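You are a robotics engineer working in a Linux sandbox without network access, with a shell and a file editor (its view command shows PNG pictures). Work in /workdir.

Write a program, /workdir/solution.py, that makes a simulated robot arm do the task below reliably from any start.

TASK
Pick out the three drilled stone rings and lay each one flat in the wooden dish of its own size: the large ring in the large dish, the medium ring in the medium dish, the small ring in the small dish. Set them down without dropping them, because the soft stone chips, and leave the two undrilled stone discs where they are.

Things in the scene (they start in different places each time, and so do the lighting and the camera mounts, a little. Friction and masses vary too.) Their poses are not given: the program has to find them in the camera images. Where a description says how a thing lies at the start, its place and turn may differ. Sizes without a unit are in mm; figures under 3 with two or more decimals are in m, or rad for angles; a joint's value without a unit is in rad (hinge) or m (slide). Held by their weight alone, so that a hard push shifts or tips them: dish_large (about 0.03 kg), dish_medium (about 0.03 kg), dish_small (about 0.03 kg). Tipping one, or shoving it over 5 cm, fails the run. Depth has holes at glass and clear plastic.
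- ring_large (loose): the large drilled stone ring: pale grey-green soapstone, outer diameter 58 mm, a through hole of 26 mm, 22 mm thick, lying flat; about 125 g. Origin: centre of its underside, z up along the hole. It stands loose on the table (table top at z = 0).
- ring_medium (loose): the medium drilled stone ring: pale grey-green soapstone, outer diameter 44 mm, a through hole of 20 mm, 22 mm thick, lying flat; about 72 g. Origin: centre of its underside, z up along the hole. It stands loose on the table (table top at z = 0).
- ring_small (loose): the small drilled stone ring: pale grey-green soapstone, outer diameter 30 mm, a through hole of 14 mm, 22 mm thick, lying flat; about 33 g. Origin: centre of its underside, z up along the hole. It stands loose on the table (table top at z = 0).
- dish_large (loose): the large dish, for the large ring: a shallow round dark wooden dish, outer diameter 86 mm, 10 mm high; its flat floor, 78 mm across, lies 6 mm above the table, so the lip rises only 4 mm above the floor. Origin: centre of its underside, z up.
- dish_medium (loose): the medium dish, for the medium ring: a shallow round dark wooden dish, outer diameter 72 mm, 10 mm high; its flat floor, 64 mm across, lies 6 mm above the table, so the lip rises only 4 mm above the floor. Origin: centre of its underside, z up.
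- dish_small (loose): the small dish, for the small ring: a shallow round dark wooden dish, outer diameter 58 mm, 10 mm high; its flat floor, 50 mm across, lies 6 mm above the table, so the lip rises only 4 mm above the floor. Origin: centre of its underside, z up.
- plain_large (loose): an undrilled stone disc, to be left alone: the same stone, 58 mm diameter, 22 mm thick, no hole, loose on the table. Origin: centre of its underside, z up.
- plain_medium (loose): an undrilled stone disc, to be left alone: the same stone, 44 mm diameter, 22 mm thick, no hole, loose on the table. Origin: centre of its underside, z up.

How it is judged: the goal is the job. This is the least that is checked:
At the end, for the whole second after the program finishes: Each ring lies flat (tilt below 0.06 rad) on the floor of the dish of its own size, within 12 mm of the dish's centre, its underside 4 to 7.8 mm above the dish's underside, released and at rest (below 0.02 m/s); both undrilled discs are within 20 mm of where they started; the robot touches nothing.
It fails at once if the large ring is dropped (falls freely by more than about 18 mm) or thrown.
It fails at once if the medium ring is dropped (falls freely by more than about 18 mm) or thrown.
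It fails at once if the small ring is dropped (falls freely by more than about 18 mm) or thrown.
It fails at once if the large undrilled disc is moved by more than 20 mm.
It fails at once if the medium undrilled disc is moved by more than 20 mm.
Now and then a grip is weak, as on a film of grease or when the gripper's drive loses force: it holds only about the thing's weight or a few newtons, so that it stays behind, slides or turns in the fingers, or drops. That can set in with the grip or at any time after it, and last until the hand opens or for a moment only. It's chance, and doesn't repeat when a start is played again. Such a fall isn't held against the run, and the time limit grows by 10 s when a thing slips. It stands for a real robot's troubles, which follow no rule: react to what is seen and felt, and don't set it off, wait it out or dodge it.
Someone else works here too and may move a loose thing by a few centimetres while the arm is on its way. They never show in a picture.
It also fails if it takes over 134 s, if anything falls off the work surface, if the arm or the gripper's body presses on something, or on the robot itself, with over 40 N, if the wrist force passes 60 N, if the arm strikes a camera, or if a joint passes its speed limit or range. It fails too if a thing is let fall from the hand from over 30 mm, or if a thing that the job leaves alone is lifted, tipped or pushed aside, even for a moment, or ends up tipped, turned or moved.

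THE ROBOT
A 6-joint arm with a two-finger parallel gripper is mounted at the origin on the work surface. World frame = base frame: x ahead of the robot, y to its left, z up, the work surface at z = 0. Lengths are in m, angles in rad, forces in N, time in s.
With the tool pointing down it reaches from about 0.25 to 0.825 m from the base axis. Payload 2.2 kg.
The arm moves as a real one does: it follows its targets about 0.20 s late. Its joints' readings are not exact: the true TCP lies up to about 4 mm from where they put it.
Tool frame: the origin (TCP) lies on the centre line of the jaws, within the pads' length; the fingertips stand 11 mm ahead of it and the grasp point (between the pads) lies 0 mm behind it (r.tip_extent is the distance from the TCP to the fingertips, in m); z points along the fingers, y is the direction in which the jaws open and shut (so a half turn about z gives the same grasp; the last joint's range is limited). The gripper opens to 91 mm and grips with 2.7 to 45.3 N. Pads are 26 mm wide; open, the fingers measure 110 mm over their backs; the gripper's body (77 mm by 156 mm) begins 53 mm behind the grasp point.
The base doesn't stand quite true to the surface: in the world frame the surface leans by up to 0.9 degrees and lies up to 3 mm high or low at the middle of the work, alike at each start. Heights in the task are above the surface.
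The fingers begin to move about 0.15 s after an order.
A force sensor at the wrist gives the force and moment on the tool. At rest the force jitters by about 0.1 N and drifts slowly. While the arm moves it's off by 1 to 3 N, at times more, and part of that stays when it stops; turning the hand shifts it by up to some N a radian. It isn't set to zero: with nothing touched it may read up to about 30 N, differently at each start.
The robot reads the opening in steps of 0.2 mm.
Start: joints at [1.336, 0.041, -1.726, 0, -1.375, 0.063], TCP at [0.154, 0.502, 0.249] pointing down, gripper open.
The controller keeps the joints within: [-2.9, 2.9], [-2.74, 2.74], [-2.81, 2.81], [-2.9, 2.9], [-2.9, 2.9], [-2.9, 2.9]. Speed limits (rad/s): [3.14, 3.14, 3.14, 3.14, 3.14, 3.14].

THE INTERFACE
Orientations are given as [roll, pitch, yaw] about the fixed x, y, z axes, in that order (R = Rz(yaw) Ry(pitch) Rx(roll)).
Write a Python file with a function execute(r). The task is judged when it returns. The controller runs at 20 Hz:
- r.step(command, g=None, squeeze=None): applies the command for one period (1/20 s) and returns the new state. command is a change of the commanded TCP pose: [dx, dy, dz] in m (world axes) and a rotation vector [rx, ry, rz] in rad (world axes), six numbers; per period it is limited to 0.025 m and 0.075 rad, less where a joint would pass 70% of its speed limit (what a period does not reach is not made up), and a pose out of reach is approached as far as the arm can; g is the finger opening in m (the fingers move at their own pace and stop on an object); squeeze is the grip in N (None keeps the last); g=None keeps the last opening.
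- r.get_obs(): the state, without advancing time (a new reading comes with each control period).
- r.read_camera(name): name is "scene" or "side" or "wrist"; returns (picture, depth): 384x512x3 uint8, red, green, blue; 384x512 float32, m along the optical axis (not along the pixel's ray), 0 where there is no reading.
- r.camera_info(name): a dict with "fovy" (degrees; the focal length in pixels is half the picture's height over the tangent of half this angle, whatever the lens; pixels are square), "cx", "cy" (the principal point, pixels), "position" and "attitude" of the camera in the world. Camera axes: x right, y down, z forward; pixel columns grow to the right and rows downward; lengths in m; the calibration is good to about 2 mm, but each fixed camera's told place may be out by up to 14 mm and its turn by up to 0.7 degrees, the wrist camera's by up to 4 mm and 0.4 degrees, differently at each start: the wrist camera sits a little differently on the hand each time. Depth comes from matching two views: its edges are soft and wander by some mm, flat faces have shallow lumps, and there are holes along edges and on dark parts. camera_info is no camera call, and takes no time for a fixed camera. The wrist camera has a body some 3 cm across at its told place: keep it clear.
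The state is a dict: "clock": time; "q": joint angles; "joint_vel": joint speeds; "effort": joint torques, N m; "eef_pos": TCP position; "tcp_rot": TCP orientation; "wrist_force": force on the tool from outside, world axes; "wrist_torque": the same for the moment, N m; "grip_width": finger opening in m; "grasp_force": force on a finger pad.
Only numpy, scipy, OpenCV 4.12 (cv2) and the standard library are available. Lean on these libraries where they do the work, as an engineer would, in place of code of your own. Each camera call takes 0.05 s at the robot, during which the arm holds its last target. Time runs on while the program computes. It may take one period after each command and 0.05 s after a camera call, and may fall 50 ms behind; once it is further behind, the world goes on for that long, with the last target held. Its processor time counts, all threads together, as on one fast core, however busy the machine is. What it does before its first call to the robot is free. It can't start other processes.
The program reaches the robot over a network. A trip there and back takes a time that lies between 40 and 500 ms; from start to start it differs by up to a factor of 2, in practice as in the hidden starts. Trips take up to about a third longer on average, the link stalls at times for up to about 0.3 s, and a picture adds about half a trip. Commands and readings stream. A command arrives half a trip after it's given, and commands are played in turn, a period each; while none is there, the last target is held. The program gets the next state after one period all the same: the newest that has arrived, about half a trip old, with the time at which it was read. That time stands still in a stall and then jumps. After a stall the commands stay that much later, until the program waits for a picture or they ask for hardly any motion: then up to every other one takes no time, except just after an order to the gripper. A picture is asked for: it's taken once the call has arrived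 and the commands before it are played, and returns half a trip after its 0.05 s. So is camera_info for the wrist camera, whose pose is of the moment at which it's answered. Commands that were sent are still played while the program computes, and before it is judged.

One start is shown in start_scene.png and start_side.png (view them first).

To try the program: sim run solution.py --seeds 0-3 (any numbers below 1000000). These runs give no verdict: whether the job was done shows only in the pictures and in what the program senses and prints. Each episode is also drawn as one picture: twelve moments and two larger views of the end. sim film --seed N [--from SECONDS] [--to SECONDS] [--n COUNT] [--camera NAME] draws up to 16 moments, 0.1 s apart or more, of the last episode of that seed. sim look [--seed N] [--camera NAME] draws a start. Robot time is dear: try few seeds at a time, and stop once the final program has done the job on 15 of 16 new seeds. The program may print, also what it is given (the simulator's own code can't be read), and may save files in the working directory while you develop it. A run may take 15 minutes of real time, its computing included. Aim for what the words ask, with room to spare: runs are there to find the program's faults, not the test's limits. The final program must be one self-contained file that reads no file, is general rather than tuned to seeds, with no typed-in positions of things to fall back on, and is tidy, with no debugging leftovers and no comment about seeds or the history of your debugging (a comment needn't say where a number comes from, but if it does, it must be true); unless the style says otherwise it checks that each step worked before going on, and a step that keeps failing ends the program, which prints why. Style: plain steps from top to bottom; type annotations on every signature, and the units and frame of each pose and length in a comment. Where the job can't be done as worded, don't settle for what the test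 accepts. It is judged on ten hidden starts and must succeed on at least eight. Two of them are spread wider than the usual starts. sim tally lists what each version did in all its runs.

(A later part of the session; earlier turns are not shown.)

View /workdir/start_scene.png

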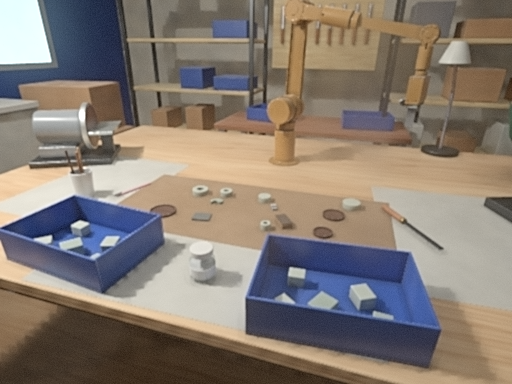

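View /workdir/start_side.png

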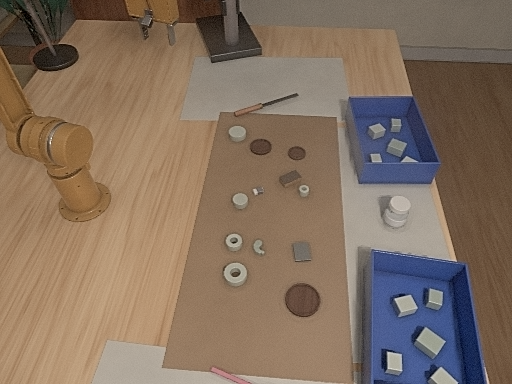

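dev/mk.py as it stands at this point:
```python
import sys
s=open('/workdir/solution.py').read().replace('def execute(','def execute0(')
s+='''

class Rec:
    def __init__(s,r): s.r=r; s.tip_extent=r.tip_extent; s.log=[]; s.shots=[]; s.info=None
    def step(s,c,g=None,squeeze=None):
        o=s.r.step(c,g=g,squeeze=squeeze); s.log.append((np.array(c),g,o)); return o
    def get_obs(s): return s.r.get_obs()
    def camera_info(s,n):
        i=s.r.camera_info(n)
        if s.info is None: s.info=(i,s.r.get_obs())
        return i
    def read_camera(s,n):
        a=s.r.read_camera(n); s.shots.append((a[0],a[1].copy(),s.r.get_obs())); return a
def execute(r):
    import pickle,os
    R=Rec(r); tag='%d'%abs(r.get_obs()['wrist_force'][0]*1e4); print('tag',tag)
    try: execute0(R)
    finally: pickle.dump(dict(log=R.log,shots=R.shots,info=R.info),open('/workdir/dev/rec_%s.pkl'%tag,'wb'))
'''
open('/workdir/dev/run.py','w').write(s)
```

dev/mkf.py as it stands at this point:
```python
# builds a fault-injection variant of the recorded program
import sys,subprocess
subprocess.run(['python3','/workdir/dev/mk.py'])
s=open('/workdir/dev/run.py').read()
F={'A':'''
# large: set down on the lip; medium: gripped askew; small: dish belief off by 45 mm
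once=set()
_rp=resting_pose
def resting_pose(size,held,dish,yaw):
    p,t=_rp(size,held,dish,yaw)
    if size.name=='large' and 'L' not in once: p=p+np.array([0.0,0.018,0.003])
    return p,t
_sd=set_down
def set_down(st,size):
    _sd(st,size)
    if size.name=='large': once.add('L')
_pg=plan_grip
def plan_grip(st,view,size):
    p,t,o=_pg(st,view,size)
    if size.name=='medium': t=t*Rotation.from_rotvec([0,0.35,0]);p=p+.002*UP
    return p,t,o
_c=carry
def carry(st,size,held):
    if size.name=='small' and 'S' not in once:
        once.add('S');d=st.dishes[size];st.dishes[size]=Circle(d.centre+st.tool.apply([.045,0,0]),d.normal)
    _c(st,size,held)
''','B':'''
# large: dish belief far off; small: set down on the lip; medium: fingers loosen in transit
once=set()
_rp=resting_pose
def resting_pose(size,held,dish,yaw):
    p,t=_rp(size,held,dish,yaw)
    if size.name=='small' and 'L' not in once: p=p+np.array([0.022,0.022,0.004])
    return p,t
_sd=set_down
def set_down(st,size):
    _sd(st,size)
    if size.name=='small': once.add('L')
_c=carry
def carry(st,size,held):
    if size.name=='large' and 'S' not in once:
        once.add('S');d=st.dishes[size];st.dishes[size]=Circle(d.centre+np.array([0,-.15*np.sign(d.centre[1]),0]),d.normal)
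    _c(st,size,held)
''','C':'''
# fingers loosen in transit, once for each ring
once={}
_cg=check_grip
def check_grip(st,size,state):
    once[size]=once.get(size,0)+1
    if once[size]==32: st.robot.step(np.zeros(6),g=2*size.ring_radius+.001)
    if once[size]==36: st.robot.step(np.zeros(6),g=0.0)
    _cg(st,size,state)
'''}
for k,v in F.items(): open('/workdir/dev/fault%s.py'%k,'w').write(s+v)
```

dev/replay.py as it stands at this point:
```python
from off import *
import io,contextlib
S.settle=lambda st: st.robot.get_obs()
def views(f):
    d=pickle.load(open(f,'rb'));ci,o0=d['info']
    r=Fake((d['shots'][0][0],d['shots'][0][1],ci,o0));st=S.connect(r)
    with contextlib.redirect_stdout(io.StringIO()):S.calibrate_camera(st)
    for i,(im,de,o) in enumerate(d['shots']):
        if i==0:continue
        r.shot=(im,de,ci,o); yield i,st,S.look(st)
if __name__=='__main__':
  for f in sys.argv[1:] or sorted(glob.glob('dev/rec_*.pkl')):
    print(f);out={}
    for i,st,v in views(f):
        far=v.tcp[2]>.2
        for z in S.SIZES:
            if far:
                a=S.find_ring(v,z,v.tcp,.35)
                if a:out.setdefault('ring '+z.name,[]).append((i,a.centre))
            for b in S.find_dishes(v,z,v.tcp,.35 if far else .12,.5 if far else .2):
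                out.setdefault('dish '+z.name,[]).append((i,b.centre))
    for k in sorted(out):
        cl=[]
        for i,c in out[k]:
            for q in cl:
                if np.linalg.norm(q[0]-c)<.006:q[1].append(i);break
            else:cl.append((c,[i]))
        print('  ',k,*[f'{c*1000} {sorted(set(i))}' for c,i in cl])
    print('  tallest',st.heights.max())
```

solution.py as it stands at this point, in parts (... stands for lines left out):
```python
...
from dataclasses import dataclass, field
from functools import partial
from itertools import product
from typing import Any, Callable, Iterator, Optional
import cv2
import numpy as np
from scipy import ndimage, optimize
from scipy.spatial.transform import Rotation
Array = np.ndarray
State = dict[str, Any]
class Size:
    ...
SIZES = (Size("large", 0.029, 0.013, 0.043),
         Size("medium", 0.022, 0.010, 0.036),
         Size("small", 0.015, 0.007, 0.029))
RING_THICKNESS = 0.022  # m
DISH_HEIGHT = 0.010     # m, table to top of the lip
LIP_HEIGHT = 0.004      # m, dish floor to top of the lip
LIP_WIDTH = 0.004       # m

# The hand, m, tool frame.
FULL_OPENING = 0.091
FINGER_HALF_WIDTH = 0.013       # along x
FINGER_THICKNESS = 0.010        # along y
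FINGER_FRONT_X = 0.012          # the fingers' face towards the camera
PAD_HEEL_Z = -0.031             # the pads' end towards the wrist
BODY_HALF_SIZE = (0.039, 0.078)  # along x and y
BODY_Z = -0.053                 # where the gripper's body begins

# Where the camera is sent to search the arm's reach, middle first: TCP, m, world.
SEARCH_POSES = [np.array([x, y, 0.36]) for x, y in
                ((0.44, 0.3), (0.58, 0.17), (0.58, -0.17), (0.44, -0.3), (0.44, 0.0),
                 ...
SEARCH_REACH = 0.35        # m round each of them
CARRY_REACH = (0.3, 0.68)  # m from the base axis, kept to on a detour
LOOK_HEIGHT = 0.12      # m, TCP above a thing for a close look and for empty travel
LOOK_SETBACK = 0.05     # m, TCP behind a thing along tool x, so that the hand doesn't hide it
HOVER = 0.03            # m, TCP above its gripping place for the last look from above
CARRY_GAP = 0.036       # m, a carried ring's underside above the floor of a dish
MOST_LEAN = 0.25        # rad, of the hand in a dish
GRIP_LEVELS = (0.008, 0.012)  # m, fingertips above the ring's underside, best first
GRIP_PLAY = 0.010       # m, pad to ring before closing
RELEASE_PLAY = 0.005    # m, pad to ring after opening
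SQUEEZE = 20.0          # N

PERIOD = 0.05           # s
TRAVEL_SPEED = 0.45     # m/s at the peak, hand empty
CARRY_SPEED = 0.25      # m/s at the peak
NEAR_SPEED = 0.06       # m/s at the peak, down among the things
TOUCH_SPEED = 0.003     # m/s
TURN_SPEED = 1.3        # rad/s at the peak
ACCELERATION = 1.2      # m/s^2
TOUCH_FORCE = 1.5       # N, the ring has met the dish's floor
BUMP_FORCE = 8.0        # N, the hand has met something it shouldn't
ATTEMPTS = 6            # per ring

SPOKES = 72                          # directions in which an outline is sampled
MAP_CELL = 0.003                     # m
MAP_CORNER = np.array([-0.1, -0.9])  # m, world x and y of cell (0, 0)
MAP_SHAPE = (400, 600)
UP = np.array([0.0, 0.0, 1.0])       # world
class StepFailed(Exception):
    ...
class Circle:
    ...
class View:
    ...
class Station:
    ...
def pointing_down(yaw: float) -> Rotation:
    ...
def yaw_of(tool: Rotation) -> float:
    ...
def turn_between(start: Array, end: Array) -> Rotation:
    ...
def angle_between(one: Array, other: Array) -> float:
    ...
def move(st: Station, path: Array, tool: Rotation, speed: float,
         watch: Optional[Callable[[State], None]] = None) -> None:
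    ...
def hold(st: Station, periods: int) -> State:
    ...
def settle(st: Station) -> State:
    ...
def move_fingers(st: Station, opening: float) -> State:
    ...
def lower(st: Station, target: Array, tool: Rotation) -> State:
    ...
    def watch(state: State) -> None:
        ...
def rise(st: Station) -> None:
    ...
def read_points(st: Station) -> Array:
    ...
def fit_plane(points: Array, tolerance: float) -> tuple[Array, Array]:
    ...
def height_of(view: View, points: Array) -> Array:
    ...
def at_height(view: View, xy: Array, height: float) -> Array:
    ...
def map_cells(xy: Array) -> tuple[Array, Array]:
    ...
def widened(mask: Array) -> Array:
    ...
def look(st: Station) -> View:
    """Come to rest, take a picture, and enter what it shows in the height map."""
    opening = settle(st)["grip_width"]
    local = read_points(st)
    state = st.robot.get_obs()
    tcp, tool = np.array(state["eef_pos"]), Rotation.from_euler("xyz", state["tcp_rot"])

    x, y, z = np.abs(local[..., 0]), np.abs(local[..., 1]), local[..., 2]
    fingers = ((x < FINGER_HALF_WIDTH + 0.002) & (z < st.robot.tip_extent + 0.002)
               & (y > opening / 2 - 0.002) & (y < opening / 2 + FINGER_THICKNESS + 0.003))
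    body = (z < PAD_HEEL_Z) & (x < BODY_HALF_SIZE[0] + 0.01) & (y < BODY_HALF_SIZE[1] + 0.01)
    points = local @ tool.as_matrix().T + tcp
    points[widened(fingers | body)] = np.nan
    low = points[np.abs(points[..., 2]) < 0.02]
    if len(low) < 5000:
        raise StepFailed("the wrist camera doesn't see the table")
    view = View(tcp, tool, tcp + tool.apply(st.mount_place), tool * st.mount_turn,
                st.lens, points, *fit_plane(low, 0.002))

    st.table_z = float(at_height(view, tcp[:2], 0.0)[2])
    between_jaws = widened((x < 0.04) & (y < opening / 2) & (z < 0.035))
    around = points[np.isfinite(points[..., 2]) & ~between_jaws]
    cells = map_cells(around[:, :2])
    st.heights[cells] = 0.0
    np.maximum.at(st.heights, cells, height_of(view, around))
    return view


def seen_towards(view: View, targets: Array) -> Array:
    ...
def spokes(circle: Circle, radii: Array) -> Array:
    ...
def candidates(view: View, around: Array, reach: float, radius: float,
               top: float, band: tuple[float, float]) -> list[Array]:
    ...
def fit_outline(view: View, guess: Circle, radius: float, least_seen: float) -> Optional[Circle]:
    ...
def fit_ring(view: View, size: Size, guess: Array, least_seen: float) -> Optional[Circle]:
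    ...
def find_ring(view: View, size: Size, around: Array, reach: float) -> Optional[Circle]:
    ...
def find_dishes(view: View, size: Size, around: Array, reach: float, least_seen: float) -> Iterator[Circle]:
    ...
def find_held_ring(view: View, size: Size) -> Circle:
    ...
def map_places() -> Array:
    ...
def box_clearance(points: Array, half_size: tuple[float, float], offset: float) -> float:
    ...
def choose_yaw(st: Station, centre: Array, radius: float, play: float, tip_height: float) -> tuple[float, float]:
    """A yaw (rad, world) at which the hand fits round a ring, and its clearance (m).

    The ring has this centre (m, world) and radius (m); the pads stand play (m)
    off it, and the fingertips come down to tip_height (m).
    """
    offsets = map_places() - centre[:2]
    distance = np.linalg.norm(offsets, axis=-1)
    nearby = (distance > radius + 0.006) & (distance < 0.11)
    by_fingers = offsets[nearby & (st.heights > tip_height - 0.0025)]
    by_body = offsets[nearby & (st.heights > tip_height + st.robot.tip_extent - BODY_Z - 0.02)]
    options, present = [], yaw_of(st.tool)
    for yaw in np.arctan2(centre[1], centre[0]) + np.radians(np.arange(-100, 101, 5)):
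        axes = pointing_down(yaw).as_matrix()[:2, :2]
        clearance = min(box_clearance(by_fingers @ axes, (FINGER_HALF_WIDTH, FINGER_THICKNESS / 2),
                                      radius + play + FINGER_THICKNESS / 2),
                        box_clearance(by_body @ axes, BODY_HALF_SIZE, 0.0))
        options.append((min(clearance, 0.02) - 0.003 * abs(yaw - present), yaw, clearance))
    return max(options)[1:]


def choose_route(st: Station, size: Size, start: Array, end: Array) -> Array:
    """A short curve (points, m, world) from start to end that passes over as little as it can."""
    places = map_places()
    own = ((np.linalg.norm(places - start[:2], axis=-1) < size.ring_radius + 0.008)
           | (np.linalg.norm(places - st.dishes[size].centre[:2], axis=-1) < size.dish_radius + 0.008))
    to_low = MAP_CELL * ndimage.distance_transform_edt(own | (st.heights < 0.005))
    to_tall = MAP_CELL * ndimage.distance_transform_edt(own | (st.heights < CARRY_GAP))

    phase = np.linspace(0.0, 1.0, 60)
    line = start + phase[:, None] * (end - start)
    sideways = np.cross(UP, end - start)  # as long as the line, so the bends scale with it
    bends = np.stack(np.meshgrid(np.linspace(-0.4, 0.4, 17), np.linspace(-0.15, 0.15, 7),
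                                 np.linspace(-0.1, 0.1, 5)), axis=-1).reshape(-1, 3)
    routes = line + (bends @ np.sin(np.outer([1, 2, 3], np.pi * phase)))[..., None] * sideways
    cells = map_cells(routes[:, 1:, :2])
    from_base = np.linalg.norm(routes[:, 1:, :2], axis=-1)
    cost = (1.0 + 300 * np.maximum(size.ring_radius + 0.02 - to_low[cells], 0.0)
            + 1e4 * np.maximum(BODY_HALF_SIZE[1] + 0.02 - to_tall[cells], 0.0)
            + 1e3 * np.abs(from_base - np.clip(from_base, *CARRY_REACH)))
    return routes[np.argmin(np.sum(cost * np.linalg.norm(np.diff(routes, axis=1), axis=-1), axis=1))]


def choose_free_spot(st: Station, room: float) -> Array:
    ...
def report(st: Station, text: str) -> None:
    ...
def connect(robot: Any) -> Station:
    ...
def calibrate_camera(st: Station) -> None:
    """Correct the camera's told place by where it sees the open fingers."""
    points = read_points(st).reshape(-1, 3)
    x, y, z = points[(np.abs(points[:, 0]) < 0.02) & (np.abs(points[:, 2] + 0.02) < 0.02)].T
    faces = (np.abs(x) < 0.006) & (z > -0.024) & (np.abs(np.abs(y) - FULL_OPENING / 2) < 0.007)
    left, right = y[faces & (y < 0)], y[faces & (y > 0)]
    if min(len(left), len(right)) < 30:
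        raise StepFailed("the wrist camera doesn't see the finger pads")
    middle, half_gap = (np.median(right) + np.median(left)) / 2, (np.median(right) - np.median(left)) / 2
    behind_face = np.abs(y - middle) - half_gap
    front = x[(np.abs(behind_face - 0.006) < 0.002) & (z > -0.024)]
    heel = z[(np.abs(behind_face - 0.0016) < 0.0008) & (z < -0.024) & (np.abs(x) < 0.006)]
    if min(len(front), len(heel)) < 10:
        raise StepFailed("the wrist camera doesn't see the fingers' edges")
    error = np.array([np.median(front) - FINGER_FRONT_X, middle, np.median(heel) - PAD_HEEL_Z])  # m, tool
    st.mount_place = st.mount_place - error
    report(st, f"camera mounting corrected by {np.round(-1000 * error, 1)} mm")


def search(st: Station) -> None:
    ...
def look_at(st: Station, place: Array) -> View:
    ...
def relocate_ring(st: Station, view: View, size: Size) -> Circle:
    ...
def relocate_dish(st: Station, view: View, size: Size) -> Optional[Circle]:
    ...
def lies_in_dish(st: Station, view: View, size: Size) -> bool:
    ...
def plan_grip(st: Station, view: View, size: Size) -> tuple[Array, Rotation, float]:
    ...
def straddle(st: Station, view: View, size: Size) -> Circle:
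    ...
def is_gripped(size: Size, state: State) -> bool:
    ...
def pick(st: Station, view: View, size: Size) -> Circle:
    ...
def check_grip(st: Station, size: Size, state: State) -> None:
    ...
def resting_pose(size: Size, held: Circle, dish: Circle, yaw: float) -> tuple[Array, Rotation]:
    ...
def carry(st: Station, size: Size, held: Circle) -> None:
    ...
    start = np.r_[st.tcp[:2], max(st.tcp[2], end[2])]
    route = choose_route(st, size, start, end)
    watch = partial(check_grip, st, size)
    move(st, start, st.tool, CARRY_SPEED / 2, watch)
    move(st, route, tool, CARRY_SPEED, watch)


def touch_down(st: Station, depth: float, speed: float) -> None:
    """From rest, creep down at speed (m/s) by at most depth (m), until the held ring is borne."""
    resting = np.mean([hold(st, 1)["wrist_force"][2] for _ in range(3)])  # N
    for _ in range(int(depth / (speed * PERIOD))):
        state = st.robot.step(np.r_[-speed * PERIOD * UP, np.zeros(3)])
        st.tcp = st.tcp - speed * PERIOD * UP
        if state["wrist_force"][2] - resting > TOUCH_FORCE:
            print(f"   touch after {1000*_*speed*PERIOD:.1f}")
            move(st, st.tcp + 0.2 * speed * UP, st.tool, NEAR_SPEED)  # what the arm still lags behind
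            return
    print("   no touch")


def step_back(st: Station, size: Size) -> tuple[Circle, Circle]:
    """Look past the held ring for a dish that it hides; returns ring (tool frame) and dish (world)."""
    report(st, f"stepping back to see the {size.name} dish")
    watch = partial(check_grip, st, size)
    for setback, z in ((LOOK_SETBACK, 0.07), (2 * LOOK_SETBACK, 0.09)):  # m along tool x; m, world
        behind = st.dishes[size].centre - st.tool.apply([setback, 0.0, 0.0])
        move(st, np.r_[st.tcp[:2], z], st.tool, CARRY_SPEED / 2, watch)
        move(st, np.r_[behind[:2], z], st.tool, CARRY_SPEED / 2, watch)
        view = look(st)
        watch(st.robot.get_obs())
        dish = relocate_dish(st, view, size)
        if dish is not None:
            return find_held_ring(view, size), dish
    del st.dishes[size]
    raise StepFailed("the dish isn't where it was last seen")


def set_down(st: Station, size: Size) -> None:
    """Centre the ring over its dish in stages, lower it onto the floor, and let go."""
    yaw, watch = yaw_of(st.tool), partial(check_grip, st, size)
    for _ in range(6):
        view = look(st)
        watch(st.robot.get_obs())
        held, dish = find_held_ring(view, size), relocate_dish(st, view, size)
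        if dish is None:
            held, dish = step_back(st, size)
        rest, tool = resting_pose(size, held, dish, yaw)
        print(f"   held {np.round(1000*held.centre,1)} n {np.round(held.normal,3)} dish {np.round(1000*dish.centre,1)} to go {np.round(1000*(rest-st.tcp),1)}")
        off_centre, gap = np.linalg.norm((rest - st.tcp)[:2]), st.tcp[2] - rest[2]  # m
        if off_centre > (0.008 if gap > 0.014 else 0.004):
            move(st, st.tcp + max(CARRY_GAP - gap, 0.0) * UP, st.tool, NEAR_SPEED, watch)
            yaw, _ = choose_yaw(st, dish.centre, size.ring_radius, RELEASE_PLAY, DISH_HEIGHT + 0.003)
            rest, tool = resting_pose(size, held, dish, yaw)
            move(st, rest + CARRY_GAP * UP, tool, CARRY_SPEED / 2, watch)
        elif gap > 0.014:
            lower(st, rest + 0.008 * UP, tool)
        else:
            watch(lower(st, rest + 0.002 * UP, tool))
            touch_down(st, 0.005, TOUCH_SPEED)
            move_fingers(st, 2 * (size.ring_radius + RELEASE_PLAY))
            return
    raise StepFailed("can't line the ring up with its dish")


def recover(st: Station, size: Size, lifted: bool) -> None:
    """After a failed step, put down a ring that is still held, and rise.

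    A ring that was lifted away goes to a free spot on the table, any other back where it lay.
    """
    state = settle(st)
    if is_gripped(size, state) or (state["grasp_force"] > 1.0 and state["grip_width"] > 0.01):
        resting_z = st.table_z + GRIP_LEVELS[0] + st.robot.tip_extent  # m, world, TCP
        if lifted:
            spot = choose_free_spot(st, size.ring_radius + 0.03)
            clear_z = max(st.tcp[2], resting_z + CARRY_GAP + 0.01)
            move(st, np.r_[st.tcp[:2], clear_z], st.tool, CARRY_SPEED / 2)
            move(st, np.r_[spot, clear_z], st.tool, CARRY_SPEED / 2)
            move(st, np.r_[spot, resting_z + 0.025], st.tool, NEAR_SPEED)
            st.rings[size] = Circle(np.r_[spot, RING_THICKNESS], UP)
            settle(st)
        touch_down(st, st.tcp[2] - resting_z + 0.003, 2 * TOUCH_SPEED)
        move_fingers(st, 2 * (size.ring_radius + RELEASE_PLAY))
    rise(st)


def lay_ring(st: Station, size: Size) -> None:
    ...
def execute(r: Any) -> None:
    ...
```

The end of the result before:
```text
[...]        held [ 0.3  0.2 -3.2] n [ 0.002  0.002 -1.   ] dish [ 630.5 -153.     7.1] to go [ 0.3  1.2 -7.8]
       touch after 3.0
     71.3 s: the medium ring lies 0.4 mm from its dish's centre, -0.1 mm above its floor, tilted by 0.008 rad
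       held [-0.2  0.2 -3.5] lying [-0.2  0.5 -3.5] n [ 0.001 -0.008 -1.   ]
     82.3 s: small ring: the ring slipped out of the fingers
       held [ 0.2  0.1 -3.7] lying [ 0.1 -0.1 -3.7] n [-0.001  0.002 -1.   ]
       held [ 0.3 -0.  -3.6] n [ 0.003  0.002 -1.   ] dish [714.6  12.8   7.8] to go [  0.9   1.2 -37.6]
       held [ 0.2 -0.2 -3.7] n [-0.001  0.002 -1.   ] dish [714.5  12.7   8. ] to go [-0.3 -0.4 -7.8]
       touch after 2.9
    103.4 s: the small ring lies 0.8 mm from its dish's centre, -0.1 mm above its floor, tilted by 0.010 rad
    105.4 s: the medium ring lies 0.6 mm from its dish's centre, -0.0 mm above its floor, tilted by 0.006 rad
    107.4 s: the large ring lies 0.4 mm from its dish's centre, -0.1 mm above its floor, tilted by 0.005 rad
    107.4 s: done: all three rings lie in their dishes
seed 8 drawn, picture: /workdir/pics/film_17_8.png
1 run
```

```bash
cd /workdir; rm dev/rec_37240.pkl; sim film --seed 6 --from 23 --to 35 --n 12 --camera side; sim film --seed 6 --from 108 --to 128 --n 16 --camera wrist
```

```text
picture: /workdir/pics/part_0_6.png
picture: /workdir/pics/part_1_6.png
```

View /workdir/pics/part_0_6.png

View /workdir/pics/part_1_6.png

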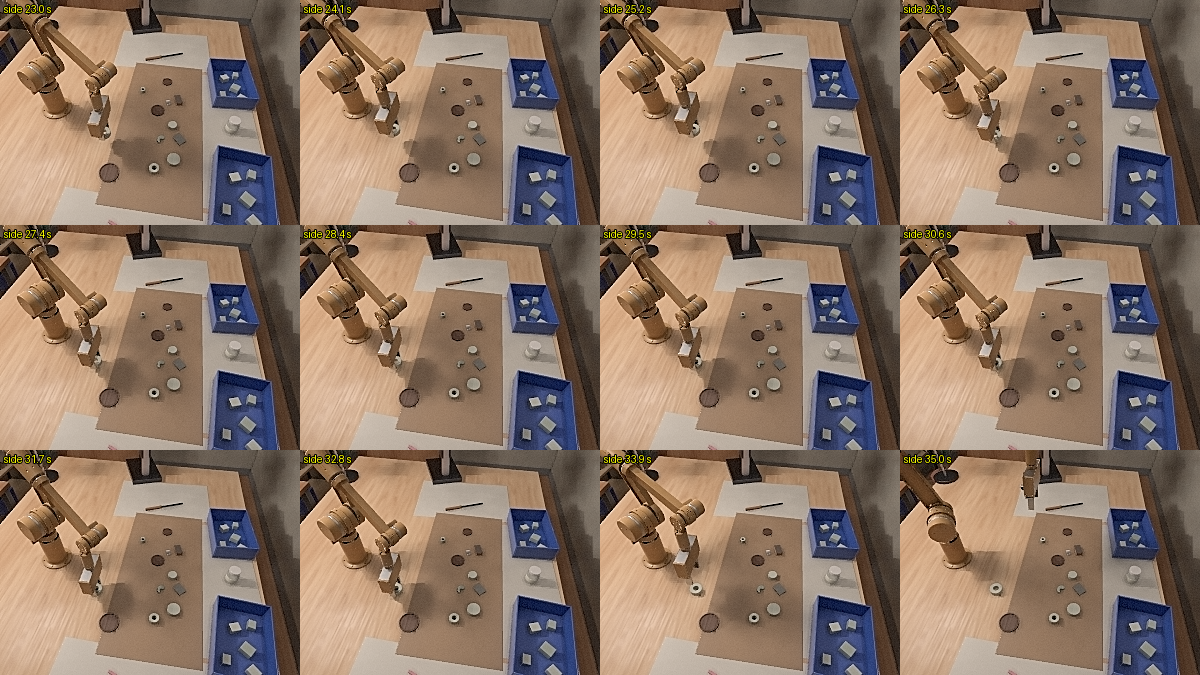

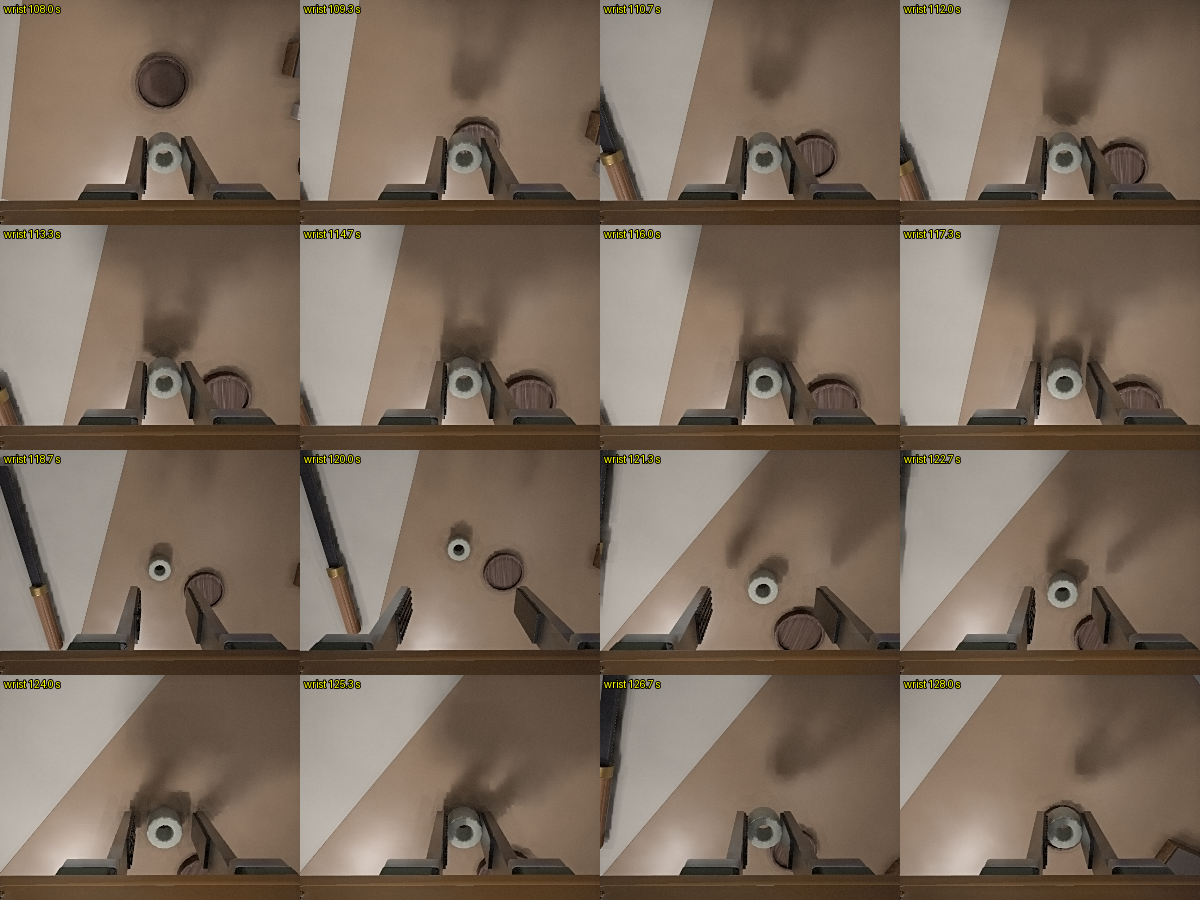

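```bash
cd /workdir; python3 - <<'E'
s=open('solution.py').read()
def rep(a,b):
    global s
    assert a in s,a
    s=s.replace(a,b)
rep("FINGER_FRONT_X = 0.012          # the fingers' face towards the camera\n","")
rep("FINGER_FRONT_X","FINGER_HALF_WIDTH")
rep("TOUCH_SPEED = 0.003 ","TOUCH_SPEED = 0.0025")
rep('''def touch_down(st: Station, depth: float, speed: float) -> None:
    """From rest, creep down at speed (m/s) by at most depth (m), until the held ring is borne."""''','''def touch_down(st: Station, depth: float) -> None:
    """From rest, creep down by at most depth (m), until the held ring is borne from below."""''')
a=s.index("    for _ in range(int(depth / (speed");b=s.index("def step_back")
s=s[:a]+'''    step = -TOUCH_SPEED * PERIOD * UP                                         # m, world
    for _ in range(int(depth / (TOUCH_SPEED * PERIOD))):
        state = st.robot.step(np.r_[step, np.zeros(3)])
        st.tcp = st.tcp + step
        if state["wrist_force"][2] - resting > TOUCH_FORCE:
            move(st, st.tcp - 4 * step, st.tool, NEAR_SPEED)  # take back the steps still under way
            return


'''+s[b:]
rep("touch_down(st, 0.005, TOUCH_SPEED)","touch_down(st, 0.005)")
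rep("resting_z + 0.003, 2 * TOUCH_SPEED)","resting_z + 0.004)")
rep("resting_z + 0.025]","resting_z + 0.018]")
rep('''((LOOK_SETBACK, 0.07), (2 * LOOK_SETBACK, 0.09)):  # m along tool x; m, world
        behind = st.dishes[size].centre - st.tool.apply([setback, 0.0, 0.0])
''','''((LOOK_SETBACK, 0.07), (1.5 * LOOK_SETBACK, 0.12)):  # m along tool x; m, world
        behind = (st.dishes[size].centre - st.tool.apply([setback, 0.0, 0.0]))[:2]
        behind = behind * max(1.0, CARRY_REACH[0] / np.linalg.norm(behind))
''')
rep("np.r_[behind[:2], z]","np.r_[behind, z]")
rep('''    from_base = np.linalg.norm(routes[:, 1:, :2], axis=-1)
''','''    from_base = np.linalg.norm(routes[:, 1:, :2], axis=-1)
    limits = (*CARRY_REACH, np.linalg.norm(start[:2]), np.linalg.norm(end[:2]))
''')
rep("np.clip(from_base, *CARRY_REACH)","np.clip(from_base, min(limits), max(limits))")
rep('''    for yaw in np.arctan2(centre[1], centre[0]) + np.radians(np.arange(-100, 101, 5)):
''','''    yaws = np.arctan2(centre[1], centre[0]) + np.radians(np.arange(-100, 101, 5))
    for yaw in yaws[np.abs(yaws - present) < 3.0]:  # a longer turn would go the wrong way round
''')
rep('''        raise StepFailed("the wrist camera doesn't see the finger pads")''','''        report(st, "the pads don't show in depth: keeping the camera's told place")
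        return''')
rep('''        raise StepFailed("the wrist camera doesn't see the fingers' edges")''','''        report(st, "the fingers' edges don't show in depth: keeping the camera's told place")
        return''')
import re
s=re.sub(r'\n *print\(f?"   .*','',s)
open('solution.py','w').write(s)
m=open('dev/mk.py').read().replace("s.shots.append((a[0],a[1].copy(),s.r.get_obs()))","s.shots.append((a[0][::2,::2].copy(),a[1].copy(),s.r.get_obs())) if len(s.shots)<45 else 0")
open('dev/mk.py','w').write(m)
f=open('dev/mkf.py').read()
a=f.index("_rp=resting_pose",f.index("'B':"));b=f.index("_c=carry",f.index("'B':"))
f=f[:a]+'''_td=touch_down
def touch_down(st,depth):
    if st.robot.get_obs()['grip_width']<.035 and 'L' not in once:
        once.add('L');move(st,st.tcp+.005*UP,st.tool,.05);move(st,st.tcp+st.tool.apply([.031,0,0]),st.tool,.05);settle(st);depth=.01
    _td(st,depth)
'''+f[b:]
open('dev/mkf.py','w').write(f)
E
cat > dev/maps.py <<'E'
from replay import *
import cv2
t=[]
for f in sorted(glob.glob('dev/rec_*.pkl'))[:6]:
    m=0
    for i,st,v in views(f): m=np.maximum(m,st.heights)
    t.append(np.vstack([cv2.applyColorMap(np.clip(q[100:330,90:510]/.05*255,0,255).astype('u1'),cv2.COLORMAP_TURBO) for q in (m,st.heights)]))
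cv2.imwrite('dev/a.png',cv2.resize(np.vstack([np.hstack(t[:3]),np.hstack(t[3:])]),None,fx=1.5,fy=1.5,interpolation=0))
E
python3 dev/maps.py; python3 dev/mkf.py; sim run dev/faultB.py --seeds 6
```

View /workdir/dev/a.png

```text
seed 6: ran (124.65 s, 2.34 s of it while the program computed)
  peaks (forces smoothed over 0.04 s; joint_speed as a share of its limit): {'wrist_N': 12.21, 'joint_speed': 0.39}
  printed:
    tag 37240
      0.2 s: camera mounting corrected by [-0.5 -1.2  2.4] mm
     20.6 s: stepping back to see the large dish
     24.0 s: large ring: the dish isn't where it was last seen
     62.0 s: the large ring lies 0.5 mm from its dish's centre, -0.0 mm above its floor, tilted by 0.007 rad
     80.2 s: the medium ring lies 0.5 mm from its dish's centre, -0.0 mm above its floor, tilted by 0.003 rad
    100.3 s: small ring: the ring isn't where it was last seen
    122.8 s: stopped: can't find the small ring
seed 6 drawn, picture: /workdir/pics/film_18_6.png
1 run
```

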